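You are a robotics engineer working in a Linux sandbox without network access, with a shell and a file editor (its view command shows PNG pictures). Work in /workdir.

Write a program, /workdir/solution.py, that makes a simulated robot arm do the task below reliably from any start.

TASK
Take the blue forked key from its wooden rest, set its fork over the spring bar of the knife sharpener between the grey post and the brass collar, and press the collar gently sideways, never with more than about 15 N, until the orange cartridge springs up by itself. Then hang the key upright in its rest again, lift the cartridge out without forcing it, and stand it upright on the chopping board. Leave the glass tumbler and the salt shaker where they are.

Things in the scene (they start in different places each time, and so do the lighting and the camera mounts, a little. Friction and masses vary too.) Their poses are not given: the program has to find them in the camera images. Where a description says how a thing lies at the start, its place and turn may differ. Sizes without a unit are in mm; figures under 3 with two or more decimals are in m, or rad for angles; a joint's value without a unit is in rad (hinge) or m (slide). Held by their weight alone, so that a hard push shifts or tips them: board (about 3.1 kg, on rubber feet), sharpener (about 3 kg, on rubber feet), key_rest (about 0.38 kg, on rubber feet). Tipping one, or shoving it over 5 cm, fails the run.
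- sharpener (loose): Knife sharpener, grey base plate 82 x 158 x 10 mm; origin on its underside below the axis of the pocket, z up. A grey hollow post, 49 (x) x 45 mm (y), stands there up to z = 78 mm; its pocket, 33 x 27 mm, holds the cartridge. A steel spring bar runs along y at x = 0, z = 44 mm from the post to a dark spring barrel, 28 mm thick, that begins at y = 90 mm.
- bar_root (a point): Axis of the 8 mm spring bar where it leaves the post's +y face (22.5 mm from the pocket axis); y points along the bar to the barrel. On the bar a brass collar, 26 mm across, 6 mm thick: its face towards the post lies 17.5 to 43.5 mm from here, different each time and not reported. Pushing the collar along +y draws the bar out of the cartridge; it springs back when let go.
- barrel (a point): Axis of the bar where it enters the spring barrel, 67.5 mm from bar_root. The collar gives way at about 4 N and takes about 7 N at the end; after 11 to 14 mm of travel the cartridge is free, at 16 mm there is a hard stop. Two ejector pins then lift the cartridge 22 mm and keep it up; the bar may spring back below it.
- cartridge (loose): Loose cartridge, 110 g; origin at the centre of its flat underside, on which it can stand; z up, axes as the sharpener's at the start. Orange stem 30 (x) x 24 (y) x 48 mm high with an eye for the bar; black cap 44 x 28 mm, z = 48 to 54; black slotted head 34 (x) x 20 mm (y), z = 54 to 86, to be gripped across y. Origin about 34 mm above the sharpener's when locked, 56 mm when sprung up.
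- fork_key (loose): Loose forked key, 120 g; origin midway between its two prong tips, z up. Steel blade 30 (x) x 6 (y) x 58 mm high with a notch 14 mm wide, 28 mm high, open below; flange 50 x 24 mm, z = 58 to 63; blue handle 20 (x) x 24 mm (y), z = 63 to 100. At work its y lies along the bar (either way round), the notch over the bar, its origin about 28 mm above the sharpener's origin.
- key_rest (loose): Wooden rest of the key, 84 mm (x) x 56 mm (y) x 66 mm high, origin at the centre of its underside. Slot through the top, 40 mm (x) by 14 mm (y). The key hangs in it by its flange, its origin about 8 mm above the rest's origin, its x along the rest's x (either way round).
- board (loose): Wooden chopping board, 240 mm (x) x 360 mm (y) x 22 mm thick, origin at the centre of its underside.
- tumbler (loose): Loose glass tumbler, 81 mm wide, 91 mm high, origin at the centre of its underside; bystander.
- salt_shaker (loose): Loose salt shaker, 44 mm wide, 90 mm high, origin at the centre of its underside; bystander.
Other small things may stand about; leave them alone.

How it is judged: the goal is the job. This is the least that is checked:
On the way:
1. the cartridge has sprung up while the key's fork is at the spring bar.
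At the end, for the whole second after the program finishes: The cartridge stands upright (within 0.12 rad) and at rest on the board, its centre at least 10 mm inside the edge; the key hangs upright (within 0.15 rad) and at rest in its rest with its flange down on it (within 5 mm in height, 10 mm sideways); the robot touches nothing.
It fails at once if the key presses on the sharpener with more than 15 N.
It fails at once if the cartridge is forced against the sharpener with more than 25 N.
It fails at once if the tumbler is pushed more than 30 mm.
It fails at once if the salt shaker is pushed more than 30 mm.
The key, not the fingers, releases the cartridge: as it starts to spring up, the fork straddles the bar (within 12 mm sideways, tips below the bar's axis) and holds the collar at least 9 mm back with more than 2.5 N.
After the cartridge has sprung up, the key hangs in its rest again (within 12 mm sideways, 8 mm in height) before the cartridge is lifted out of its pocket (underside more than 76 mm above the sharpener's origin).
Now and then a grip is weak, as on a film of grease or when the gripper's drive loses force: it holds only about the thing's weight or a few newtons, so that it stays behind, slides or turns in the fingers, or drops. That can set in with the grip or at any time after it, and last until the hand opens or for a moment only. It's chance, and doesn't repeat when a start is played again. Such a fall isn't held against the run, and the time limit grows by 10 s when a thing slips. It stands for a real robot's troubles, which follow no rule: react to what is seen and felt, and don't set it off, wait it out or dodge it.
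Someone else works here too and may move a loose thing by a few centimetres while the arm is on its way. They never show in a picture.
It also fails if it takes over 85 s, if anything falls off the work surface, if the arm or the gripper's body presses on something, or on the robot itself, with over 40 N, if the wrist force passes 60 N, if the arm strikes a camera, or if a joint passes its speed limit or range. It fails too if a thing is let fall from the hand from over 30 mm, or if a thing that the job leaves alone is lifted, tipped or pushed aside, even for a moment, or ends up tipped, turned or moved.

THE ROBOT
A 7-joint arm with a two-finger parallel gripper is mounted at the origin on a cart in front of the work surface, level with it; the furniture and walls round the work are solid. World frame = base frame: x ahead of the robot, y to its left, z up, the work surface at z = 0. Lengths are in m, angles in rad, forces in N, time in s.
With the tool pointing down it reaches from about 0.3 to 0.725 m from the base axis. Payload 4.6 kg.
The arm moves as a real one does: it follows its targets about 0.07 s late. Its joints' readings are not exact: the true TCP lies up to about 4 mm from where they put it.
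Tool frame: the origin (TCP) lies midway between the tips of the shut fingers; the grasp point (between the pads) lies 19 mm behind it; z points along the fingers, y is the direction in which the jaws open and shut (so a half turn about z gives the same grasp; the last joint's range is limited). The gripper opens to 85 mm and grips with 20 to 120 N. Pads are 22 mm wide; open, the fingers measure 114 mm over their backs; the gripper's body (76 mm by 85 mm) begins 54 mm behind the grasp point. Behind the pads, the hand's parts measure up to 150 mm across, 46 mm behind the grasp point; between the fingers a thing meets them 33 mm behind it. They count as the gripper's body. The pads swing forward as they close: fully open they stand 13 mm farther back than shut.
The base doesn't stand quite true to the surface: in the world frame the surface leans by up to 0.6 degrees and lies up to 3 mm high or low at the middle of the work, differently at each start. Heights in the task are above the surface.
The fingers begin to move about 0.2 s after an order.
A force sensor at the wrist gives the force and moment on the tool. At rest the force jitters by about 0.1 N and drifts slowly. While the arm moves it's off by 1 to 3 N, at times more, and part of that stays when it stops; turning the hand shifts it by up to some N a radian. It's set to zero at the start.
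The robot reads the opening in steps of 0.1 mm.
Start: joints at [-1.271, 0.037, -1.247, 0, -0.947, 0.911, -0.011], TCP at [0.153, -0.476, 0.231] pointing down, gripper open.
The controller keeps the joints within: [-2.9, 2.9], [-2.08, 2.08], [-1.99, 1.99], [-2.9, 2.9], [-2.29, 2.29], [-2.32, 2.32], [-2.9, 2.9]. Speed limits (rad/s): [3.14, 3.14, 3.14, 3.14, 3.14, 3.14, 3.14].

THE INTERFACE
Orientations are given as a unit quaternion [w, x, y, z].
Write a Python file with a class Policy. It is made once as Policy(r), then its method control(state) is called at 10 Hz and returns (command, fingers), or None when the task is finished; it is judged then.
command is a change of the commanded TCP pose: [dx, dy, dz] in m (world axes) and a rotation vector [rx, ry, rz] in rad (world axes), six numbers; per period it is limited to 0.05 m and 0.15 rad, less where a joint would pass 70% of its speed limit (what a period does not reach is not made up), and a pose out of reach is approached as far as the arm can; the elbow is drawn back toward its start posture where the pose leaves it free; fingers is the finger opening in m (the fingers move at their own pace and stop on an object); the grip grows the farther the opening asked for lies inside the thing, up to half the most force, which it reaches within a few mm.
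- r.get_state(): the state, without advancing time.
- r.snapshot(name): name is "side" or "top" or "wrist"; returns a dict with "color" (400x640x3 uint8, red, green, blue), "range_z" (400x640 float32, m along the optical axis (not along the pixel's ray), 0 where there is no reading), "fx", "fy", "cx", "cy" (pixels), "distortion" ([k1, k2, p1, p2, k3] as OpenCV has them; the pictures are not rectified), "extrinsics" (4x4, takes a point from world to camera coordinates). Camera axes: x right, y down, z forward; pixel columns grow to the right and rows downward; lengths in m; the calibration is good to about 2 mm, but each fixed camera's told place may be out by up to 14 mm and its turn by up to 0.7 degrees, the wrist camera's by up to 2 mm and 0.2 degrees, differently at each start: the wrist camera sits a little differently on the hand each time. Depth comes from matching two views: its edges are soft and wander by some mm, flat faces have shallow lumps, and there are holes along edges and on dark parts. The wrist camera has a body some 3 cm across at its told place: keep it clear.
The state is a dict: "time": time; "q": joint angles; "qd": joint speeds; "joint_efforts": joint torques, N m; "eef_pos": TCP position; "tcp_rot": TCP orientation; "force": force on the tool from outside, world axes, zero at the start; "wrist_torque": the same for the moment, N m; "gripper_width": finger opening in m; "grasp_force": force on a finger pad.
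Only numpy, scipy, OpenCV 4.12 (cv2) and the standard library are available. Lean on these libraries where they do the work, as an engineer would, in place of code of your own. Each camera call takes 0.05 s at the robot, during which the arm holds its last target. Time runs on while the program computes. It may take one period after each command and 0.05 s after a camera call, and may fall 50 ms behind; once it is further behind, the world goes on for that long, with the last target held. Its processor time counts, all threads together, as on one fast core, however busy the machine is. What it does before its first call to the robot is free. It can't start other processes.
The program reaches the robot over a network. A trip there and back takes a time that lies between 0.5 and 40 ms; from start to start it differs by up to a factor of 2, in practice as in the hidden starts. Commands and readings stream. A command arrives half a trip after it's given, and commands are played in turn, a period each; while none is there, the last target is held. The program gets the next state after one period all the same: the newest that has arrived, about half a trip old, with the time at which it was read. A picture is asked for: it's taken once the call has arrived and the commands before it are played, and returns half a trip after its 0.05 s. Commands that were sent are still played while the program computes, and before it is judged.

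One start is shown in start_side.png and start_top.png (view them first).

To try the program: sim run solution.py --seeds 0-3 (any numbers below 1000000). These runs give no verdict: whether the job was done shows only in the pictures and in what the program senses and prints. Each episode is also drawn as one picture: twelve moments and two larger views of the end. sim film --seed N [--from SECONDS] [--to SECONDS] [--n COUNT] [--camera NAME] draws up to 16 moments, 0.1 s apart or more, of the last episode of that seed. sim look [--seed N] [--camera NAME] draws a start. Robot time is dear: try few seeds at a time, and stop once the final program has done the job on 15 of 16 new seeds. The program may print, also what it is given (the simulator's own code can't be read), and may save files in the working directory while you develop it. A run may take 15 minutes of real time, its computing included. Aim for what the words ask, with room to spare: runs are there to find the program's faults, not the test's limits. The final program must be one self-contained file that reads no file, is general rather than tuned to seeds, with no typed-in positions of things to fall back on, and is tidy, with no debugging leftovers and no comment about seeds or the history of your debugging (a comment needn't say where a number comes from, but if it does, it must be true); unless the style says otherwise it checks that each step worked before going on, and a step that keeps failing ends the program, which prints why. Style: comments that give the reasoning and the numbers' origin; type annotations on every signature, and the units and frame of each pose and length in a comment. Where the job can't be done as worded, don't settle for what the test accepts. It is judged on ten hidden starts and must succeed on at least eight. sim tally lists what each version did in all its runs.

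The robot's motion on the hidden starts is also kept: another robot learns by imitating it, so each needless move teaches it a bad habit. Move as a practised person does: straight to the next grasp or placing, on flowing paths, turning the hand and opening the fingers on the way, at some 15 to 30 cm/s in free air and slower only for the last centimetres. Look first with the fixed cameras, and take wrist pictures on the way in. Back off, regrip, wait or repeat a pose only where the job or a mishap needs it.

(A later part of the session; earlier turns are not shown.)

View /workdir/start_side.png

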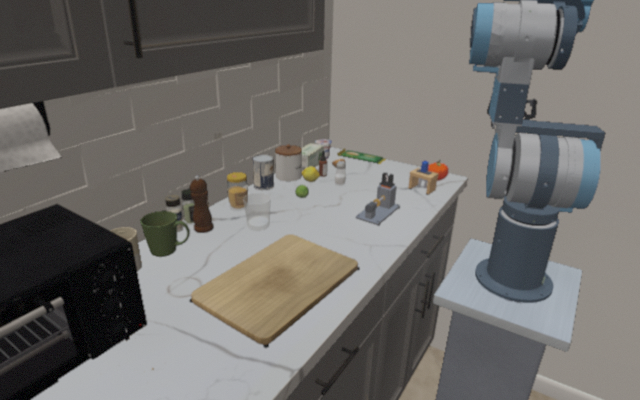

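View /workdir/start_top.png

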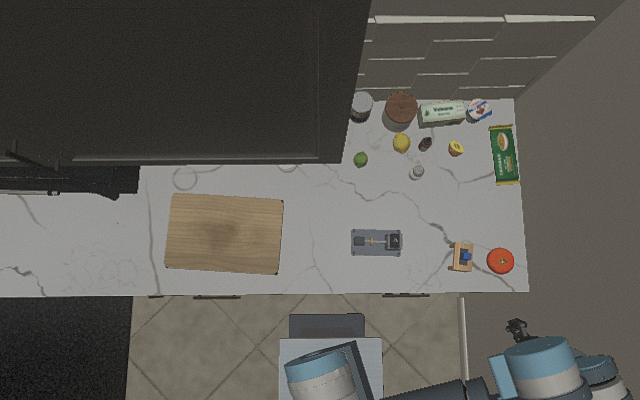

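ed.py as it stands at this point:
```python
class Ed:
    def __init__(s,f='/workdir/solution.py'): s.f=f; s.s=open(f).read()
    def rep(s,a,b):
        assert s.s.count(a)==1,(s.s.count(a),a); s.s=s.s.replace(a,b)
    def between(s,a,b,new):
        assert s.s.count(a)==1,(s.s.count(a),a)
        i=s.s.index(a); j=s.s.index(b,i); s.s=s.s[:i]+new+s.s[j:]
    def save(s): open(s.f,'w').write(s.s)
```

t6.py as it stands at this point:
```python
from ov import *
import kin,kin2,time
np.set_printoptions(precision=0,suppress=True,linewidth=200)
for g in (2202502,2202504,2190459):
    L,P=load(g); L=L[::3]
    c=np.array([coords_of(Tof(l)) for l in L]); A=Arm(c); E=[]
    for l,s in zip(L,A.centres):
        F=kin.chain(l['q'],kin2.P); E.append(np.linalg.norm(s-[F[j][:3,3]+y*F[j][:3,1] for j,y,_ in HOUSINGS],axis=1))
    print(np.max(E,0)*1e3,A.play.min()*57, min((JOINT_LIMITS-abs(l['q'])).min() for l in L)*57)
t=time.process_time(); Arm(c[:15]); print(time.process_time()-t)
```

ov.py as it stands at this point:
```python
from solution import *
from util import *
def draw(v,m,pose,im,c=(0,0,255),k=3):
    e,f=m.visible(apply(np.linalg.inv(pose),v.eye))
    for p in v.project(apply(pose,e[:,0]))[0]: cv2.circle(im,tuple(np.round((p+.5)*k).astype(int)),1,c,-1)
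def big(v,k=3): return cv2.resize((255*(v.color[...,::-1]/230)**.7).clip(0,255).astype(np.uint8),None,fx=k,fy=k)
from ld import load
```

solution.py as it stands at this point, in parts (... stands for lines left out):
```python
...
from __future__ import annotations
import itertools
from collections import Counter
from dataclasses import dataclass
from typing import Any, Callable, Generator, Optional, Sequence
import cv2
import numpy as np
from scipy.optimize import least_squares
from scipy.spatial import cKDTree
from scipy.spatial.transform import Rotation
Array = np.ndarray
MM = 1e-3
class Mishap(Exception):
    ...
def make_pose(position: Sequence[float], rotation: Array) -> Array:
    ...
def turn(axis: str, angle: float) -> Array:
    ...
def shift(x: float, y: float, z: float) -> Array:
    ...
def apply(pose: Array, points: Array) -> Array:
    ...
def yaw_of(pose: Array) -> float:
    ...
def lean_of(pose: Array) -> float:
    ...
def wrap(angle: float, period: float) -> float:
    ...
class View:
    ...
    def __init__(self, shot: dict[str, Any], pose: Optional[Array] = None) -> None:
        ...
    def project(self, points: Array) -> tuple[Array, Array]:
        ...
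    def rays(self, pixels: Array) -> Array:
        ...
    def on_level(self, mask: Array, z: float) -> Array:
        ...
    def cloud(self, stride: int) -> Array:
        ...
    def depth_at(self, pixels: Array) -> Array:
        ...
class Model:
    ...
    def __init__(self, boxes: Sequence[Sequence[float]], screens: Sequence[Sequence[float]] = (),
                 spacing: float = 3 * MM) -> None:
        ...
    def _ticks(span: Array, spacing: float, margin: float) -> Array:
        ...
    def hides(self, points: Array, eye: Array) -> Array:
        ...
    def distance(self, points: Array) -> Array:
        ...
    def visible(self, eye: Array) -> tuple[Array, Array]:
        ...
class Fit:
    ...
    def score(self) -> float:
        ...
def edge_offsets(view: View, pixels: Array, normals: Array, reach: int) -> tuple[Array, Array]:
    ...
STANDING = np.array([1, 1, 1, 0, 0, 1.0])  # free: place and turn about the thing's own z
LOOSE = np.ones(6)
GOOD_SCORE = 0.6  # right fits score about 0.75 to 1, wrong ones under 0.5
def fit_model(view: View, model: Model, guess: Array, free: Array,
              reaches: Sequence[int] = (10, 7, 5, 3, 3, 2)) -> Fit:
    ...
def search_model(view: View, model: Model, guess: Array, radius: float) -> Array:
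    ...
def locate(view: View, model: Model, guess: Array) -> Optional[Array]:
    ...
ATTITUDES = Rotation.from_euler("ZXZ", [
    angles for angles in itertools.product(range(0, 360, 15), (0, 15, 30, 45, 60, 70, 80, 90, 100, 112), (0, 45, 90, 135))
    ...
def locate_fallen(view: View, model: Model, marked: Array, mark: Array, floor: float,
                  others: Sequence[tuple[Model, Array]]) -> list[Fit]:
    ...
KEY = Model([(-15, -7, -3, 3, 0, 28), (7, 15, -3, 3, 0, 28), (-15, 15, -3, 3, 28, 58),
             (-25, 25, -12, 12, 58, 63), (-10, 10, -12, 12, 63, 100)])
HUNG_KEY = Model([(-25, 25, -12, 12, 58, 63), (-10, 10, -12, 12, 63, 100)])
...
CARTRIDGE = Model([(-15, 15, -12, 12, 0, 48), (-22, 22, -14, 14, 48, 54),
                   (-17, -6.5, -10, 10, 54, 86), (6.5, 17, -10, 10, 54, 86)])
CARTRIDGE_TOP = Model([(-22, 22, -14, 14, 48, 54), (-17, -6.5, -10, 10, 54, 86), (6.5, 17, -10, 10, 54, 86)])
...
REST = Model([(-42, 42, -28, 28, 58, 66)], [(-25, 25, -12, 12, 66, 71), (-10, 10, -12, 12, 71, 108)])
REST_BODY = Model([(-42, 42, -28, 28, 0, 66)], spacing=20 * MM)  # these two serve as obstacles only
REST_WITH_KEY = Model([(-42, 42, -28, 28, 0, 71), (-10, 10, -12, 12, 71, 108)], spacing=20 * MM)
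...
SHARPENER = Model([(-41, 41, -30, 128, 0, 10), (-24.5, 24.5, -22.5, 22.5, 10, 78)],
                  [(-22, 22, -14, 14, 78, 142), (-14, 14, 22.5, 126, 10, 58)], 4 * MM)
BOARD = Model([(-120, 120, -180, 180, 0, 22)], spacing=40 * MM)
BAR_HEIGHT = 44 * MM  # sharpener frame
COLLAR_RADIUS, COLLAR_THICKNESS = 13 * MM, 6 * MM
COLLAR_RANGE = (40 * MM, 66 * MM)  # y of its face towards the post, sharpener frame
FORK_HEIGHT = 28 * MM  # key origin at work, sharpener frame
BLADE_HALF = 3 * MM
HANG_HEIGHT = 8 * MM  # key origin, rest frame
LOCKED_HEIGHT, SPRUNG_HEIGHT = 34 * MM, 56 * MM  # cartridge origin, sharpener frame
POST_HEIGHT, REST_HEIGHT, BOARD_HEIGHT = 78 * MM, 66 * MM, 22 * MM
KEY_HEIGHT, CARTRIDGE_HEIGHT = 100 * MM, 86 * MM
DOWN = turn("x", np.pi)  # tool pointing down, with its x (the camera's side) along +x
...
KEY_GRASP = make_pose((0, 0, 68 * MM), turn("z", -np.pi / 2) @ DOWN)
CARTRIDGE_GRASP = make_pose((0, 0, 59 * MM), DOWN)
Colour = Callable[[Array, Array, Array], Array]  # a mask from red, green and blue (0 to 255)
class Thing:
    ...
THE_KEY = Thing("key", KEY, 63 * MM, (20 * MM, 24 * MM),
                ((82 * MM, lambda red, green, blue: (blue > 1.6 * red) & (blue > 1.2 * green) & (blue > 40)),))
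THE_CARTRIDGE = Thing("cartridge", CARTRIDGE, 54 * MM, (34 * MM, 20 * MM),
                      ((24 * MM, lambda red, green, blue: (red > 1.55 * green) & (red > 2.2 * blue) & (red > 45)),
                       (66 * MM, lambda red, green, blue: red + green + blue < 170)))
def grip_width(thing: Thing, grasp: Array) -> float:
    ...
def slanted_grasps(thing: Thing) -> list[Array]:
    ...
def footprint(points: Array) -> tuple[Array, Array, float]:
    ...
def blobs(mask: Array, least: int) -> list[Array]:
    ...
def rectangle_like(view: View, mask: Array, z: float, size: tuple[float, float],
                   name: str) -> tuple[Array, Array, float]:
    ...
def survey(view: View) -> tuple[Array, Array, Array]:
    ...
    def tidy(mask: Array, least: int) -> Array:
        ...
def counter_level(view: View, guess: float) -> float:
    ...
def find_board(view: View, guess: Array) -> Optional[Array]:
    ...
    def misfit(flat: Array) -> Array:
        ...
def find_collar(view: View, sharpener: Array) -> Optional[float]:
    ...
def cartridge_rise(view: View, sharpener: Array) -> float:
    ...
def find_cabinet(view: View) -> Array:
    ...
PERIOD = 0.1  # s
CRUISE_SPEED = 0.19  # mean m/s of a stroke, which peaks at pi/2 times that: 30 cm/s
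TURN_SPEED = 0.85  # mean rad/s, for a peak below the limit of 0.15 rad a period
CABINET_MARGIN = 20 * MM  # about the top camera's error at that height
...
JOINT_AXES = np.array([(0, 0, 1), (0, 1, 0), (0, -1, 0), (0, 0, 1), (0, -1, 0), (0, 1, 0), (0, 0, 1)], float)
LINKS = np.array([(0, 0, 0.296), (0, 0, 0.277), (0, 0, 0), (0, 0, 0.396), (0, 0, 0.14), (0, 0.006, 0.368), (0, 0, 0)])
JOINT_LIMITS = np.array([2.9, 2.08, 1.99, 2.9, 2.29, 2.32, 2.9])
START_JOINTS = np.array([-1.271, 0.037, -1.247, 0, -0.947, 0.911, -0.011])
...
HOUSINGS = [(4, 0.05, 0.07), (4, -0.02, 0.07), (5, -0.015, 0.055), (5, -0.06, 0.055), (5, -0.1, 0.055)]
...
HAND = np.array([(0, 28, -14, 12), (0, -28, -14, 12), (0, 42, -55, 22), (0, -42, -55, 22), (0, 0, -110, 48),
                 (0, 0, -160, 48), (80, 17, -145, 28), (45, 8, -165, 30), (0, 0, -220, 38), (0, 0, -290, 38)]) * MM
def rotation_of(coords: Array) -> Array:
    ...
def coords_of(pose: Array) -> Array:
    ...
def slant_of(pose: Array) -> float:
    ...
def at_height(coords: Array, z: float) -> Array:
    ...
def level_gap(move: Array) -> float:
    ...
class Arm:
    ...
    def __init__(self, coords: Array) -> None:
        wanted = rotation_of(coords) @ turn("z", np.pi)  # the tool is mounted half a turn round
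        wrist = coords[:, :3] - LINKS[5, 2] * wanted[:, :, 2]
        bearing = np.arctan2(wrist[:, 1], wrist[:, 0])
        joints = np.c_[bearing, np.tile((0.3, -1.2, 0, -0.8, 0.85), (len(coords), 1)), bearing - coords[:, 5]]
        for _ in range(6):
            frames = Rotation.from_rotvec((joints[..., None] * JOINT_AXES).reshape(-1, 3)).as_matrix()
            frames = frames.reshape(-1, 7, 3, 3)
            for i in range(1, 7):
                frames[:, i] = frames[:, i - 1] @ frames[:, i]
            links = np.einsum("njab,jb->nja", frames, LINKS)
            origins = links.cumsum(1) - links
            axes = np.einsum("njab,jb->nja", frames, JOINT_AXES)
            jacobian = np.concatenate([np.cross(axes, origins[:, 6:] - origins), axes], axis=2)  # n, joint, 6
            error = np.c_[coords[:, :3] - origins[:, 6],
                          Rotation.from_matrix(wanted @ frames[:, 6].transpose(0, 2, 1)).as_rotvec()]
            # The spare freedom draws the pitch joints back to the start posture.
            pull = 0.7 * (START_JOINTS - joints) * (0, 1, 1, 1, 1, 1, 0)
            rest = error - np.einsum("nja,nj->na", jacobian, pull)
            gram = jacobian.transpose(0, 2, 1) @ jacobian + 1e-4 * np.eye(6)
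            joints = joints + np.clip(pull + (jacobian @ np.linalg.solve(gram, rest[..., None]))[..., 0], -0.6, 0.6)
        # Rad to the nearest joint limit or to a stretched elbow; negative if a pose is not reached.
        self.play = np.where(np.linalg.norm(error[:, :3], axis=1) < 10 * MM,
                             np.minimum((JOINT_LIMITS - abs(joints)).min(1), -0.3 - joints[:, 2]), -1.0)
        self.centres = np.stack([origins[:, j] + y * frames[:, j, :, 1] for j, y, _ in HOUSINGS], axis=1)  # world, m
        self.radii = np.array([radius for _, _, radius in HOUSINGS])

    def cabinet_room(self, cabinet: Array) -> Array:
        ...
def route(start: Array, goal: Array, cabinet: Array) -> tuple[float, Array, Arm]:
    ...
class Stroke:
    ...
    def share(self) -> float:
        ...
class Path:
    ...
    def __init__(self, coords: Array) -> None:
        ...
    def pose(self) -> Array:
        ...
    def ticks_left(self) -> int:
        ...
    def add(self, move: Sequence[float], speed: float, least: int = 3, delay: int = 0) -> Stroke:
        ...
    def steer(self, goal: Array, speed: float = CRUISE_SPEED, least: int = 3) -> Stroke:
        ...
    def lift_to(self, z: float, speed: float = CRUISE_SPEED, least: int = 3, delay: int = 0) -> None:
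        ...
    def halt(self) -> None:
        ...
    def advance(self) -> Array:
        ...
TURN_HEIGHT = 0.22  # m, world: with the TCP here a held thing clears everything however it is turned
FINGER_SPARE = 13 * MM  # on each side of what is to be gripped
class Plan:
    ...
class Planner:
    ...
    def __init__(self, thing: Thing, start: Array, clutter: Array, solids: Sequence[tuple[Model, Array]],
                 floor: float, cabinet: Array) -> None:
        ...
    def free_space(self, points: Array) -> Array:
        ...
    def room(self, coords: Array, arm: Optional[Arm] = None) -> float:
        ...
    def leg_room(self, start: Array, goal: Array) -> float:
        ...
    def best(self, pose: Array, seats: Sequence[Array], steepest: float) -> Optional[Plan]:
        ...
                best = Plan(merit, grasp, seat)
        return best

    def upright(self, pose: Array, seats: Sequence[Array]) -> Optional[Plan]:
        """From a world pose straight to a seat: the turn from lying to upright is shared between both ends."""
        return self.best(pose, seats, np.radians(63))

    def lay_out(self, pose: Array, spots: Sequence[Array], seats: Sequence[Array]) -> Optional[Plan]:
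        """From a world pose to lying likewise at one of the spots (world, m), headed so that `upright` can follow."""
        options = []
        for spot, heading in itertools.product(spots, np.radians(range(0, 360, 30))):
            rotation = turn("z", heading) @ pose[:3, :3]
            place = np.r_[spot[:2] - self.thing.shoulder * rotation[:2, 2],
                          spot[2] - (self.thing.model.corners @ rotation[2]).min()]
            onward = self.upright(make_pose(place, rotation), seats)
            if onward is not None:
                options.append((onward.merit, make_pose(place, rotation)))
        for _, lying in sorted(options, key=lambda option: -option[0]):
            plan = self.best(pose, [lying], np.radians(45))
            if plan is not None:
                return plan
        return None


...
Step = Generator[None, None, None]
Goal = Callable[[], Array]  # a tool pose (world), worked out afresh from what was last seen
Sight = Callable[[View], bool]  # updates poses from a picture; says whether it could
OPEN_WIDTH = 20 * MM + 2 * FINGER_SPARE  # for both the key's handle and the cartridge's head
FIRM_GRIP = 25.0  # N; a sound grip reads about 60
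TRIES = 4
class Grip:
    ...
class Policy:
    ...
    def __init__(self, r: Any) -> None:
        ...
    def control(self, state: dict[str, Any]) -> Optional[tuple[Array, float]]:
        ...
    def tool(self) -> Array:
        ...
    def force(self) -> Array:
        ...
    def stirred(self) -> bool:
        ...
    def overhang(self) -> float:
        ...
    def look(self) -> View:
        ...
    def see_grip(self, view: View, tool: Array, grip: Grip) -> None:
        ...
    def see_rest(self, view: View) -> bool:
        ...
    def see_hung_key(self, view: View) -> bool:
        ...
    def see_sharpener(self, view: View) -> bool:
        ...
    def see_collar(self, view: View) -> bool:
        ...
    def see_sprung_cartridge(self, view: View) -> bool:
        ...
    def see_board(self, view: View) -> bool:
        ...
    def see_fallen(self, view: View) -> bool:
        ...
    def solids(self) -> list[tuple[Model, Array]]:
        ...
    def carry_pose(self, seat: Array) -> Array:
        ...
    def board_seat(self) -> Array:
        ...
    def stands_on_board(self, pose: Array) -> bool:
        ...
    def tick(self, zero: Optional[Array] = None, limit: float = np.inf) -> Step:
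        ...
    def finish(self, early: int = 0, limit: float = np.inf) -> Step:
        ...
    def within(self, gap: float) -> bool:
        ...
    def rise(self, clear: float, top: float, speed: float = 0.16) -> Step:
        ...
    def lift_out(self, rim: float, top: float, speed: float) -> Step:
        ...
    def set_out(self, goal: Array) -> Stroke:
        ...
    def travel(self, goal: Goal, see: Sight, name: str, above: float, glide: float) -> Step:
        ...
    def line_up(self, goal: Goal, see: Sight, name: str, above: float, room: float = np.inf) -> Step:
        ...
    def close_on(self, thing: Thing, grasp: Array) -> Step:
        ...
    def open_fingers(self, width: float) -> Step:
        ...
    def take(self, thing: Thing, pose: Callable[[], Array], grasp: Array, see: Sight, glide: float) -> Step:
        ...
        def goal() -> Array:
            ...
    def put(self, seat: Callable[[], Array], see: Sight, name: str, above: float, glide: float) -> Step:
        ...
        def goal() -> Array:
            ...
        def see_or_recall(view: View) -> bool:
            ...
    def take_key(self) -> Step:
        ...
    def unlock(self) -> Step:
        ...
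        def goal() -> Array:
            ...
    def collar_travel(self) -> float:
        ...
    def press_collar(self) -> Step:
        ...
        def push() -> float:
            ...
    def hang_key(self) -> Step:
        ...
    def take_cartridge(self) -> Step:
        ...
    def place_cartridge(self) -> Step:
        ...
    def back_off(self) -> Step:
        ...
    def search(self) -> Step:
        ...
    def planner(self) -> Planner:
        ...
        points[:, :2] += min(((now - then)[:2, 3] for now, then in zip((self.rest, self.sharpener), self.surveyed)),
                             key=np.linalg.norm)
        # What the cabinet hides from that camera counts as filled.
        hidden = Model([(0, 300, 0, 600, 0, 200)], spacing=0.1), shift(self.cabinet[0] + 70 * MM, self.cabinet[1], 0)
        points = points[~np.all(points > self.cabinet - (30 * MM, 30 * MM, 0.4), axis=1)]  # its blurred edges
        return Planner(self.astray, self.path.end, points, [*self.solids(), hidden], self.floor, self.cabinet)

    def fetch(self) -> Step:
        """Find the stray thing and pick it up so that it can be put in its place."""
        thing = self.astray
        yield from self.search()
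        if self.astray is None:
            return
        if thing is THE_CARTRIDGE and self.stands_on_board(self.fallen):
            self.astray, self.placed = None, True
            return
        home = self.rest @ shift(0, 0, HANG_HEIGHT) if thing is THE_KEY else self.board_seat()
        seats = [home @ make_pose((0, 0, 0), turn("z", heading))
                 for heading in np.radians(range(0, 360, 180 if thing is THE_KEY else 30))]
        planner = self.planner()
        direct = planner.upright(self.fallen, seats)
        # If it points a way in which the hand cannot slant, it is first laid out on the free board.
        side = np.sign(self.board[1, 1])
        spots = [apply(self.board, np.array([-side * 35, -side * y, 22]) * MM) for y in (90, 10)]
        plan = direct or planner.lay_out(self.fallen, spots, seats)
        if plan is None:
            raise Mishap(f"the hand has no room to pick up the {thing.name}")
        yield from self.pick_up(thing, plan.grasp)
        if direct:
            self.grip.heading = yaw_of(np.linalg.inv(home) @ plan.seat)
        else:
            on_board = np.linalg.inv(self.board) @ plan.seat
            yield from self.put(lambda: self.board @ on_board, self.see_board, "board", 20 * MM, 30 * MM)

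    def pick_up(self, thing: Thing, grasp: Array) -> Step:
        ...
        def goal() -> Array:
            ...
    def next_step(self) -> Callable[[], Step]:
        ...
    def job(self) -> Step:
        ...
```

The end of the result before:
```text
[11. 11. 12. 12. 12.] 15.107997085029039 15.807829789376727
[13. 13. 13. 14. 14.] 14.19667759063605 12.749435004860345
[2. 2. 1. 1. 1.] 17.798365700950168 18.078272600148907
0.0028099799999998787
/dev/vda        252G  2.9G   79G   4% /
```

```bash
cd /workdir; python3 - <<'E'
from ed import Ed
e=Ed()
e.rep("        for _ in range(6):\n            frames","        for gain in (0.8, 0.8, 0.8, 0.5, 0.0, 0.0):  # the last rounds only close in on the pose\n            frames")
e.rep("pull = 0.7 * (","pull = gain * (")
e.between("        planner = self.planner()\n","        if plan is None:",'''        plan, direct = self.plan_pick_up(seats)
''')
e.rep('''    def fetch(self)''','''    def plan_pick_up(self, seats: Sequence[Array]) -> tuple[Optional[Plan], bool]:
        """A plan for the stray thing, and whether it leads straight to one of the seats (world poses)."""
        planner = self.planner()
        plan = planner.upright(self.fallen, seats)
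        if plan is not None:
            return plan, True
        # It points a way in which the hand cannot slant, so it is first laid out on the free board.
        side = np.sign(apply(np.linalg.inv(self.board), np.zeros(3)))  # where the robot is
        for x, y in ((20, 90), (50, 90), (50, 0)):
            plan = plan or planner.lay_out(self.fallen, apply(self.board, np.array([side[0] * x, side[1] * y, 22]) * MM), seats)
        return plan, False

    def fetch(self)''')
e.rep("def lay_out(self, pose: Array, spots: Sequence[Array], seats","def lay_out(self, pose: Array, spot: Array, seats")
e.rep("at one of the spots (world, m), headed","at a spot (world, m), headed")
e.rep("for spot, heading in itertools.product(spots, np.radians(range(0, 360, 30))):","for heading in np.radians(range(0, 360, 30)):")
e.save()
E
OMP_NUM_THREADS=1 python3 t6.py
cat > t7.py <<'E'
from ov import *
import time,sys
np.set_printoptions(precision=0,suppress=True,linewidth=200)
rng=np.random.default_rng(int(sys.argv[1]))
for f in sorted(glob.glob('data/st*'))[int(sys.argv[1])::4]:
    d=pickle.load(open(f,'rb'))
    class R:
        def get_state(s): return d['state']
        def snapshot(s,n): return d[n]
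    p=Policy(R()); p.surveyed=p.rest,p.sharpener,p.board=survey(p.top)
    for thing in (THE_KEY,THE_CARTRIDGE):
      for k in range(7):
        p.astray=thing
        while True:
            a,b=(p.rest,p.sharpener) if thing is THE_KEY else (p.sharpener,p.board_seat())
            xy=(a+(b-a)*rng.uniform(0.1,1.1))[:2,3]+rng.normal(0,.04,2)
            lean,roll=[(90,0),(90,0),(114,90)][rng.integers(3)] if thing is THE_KEY else [(88,0),(88,0),(82,90)][rng.integers(3)]
            Rm=Rotation.from_euler('ZXZ',[rng.uniform(0,360),lean,roll],degrees=True).as_matrix()
            onb=BOARD.distance(apply(np.linalg.inv(p.board),np.r_[xy,.01]))==0
            T=make_pose(np.r_[xy-.05*Rm[:2,2],.0225*onb-(thing.model.corners@Rm[2]).min()],Rm)
            if min(m.distance(apply(np.linalg.inv(q)@T,thing.model.edges[:,0])).min() for m,q in p.solids())>0 and xy[0]>.35: break
        p.fallen=T; p.path=Path(np.r_[xy,.22,0,0,-1.5 if thing is THE_KEY else 0])
        home=p.rest@shift(0,0,HANG_HEIGHT) if thing is THE_KEY else p.board_seat()
        seats=[home@make_pose((0,0,0),turn('z',h)) for h in np.radians(range(0,360,180 if thing is THE_KEY else 30))]
        t=time.process_time(); plan,direct=p.plan_pick_up(seats); t=time.process_time()-t
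        print(thing.name,xy*1e3,lean,'NONE' if plan is None else ('direct' if direct else 'layout',round(np.degrees(slant_of(T@plan.grasp))),round(np.degrees(slant_of(plan.seat@plan.grasp))),round(plan.merit,1)),round(t,1),'dist %.0f'%(1e3*min(m.distance(apply(np.linalg.inv(q)@T,thing.model.edges[:,0])).min() for m,q in p.solids()[:2])) if plan is None else '','board',p.board[:2,3]*1e3 if plan is None else '')
E
for i in 0 1 2 3; do OMP_NUM_THREADS=1 python3 t7.py $i > o$i.txt 2>&1 & done; wait; cat o?.txt | sed 's/np.float64//' > o.txt; grep -c direct o.txt; grep -c layout o.txt; grep NONE o.txt; grep layout o.txt | head -20; grep direct o.txt | head -20
```

```text
[11. 11. 12. 12. 12.] 15.062748098465011 15.807829789376727
[13. 13. 13. 13. 14.] 14.140810165222717 12.749435004860345
[2. 2. 1. 1. 1.] 17.77659153458557 18.078272600148907
0.003239686999999991
21
54
key [ 549. -274.] 114 NONE 0.9 dist 1 board [442. 258.]
key [ 525. -224.] 114 NONE 0.9 dist 51 board [442. 258.]
key [ 501. -203.] 114 NONE 1.4 dist 25 board [442. 258.]
cartridge [456.  46.] 88 NONE 3.9 dist 19 board [442. 258.]
key [ 521. -304.] 114 NONE 0.7 dist 50 board [554. 295.]
key [ 447. -304.] 114 NONE 0.8 dist 16 board [554. 295.]
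key [ 469. -260.] 90 NONE 2.9 dist 9 board [554. 295.]
key [ 467. -303.] 114 NONE 0.9 dist 16 board [554. 295.]
cartridge [544.  -7.] 88 NONE 2.7 dist 22 board [554. 295.]
cartridge [429.  82.] 82 NONE 6.3 dist 140 board [554. 295.]
cartridge [508. 117.] 88 NONE 2.0 dist 140 board [554. 295.]
cartridge [446.  79.] 88 NONE 2.8 dist 99 board [554. 295.]
key [ 563. -265.] 114 NONE 1.4 dist 33 board [431. 292.]
key [ 497. -278.] 114 NONE 1.0 dist 57 board [431. 292.]
key [ 470. -383.] 114 NONE 1.0 dist 1 board [431. 292.]
cartridge [525. 164.] 88 NONE 2.6 dist 176 board [431. 292.]
key [ 506. -257.] 114 NONE 0.7 dist 31 board [447. 364.]
cartridge [479. 209.] 82 NONE 4.5 dist 70 board [447. 364.]
key [ 539. -272.] 114 NONE 1.5 dist 6 board [438. 393.]
cartridge [500.  85.] 88 NONE 3.2 dist 121 board [438. 393.]
cartridge [538. -31.] 88 NONE 2.4 dist 13 board [438. 393.]
cartridge [512.  35.] 82 NONE 3.5 dist 70 board [438. 393.]
key [ 661. -262.] 90 NONE 2.6 dist 5 board [419. 318.]
key [ 528. -155.] 90 NONE 2.3 dist 11 board [419. 318.]
key [ 593. -271.] 114 NONE 1.4 dist 12 board [419. 318.]
key [ 474. -334.] 114 NONE 1.5 dist 25 board [419. 318.]
cartridge [502. 140.] 88 NONE 3.5 dist 184 board [419. 318.]
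key [ 392. -284.] 114 NONE 1.2 dist 32 board [439. 431.]
key [ 480. -229.] 114 NONE 0.8 dist 17 board [439. 431.]
key [ 506. -192.] 90 NONE 1.9 dist 6 board [439. 431.]
key [ 475. -251.] 114 NONE 0.9 dist 36 board [439. 431.]
key [ 511. -276.] 90 NONE 2.0 dist 11 board [439. 431.]
cartridge [468. 328.] 88 NONE 2.6 dist 265 board [439. 431.]
cartridge [411. 203.] 88 NONE 3.4 dist 179 board [439. 431.]
key [ 410. -213.] 114 NONE 0.8 dist 20 board [466. 377.]
key [ 430. -250.] 114 NONE 1.3 dist 74 board [466. 377.]
cartridge [424. 145.] 88 NONE 4.4 dist 81 board [466. 377.]
key [ 554. -254.] 90 ('layout', 10, 10, (0.0)) 1.0  board 
key [ 518. -175.] 90 ('layout', 0, 0, (-0.0)) 0.6  board 
key [ 565. -213.] 90 ('layout', 0, 0, (0.3)) 0.7  board 
cartridge [421.  94.] 88 ('layout', 2, 2, (0.2)) 1.1  board 
cartridge [394.  -7.] 88 ('layout', 12, 12, (0.3)) 1.1  board 
key [ 470. -295.] 90 ('layout', 10, 10, (-0.2)) 1.1  board 
key [ 457. -279.] 90 ('layout', 10, 10, (0.3)) 2.6  board 
cartridge [493.  32.] 82 ('layout', 12, 12, (0.1)) 1.4  board 
cartridge [488.  36.] 88 ('layout', 8, 8, (0.3)) 2.6  board 
key [ 527. -331.] 90 ('layout', 0, 0, (0.3)) 0.7  board 
key [ 509. -331.] 90 ('layout', 0, 0, (0.4)) 0.9  board 
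cartridge [416.  55.] 88 ('layout', 2, 2, (0.3)) 1.0  board 
cartridge [486.  22.] 88 ('layout', 2, 2, (0.5)) 1.1  board 
cartridge [409. 171.] 82 ('layout', 2, 2, (0.2)) 0.9  board 
cartridge [442. 140.] 82 ('layout', 2, 2, (0.5)) 1.1  board 
cartridge [425. 254.] 88 ('layout', 2, 2, (0.3)) 1.3  board 
key [ 414. -111.] 90 ('layout', 10, 10, (0.1)) 0.7  board 
key [ 515. -236.] 90 ('layout', 0, 0, (0.3)) 0.7  board 
key [ 524. -253.] 90 ('layout', 0, 0, (0.4)) 1.0  board 
key [ 513. -271.] 90 ('layout', 10, 10, (0.0)) 1.0  board 
key [ 419. -234.] 90 ('direct', 60, 30, (-1.5)) 0.2  board 
cartridge [447. 107.] 82 ('direct', 42, 40, (-0.6)) 0.0  board 
cartridge [438. 145.] 82 ('direct', 22, 60, (-1.0)) 0.1  board 
cartridge [393. -34.] 82 ('direct', 22, 60, (-1.5)) 0.2  board 
cartridge [482. 129.] 88 ('direct', 38, 50, (-0.8)) 0.2  board 
key [ 585. -359.] 90 ('direct', 30, 60, (-1.6)) 0.1  board 
cartridge [434. -28.] 82 ('direct', 42, 40, (-0.6)) 0.0  board 
key [ 481. -358.] 90 ('direct', 40, 50, (-1.1)) 0.1  board 
key [ 481. -232.] 90 ('direct', 30, 60, (-1.5)) 0.1  board 
cartridge [469.  34.] 88 ('direct', 28, 60, (-1.3)) 0.3  board 
key [ 530. -162.] 90 ('direct', 50, 40, (-1.4)) 0.1  board 
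cartridge [441. 187.] 82 ('direct', 42, 40, (-0.6)) 0.0  board 
key [ 479. -287.] 90 ('direct', 40, 50, (-1.1)) 0.1  board 
key [ 429. -312.] 114 ('direct', 54, 60, (-2.1)) 0.1  board 
key [ 522. -274.] 90 ('direct', 60, 30, (-1.5)) 0.1  board 
cartridge [406. 235.] 88 ('direct', 28, 60, (-1.0)) 0.4  board 
cartridge [437. 287.] 88 ('direct', 58, 30, (-1.1)) 0.4  board 
cartridge [423. 171.] 88 ('direct', 38, 50, (-0.9)) 0.1  board 
cartridge [392.  11.] 88 ('direct', 48, 40, (-0.9)) 0.1  board 
cartridge [458. 147.] 82 ('direct', 42, 40, (-0.6)) 0.1  board
```

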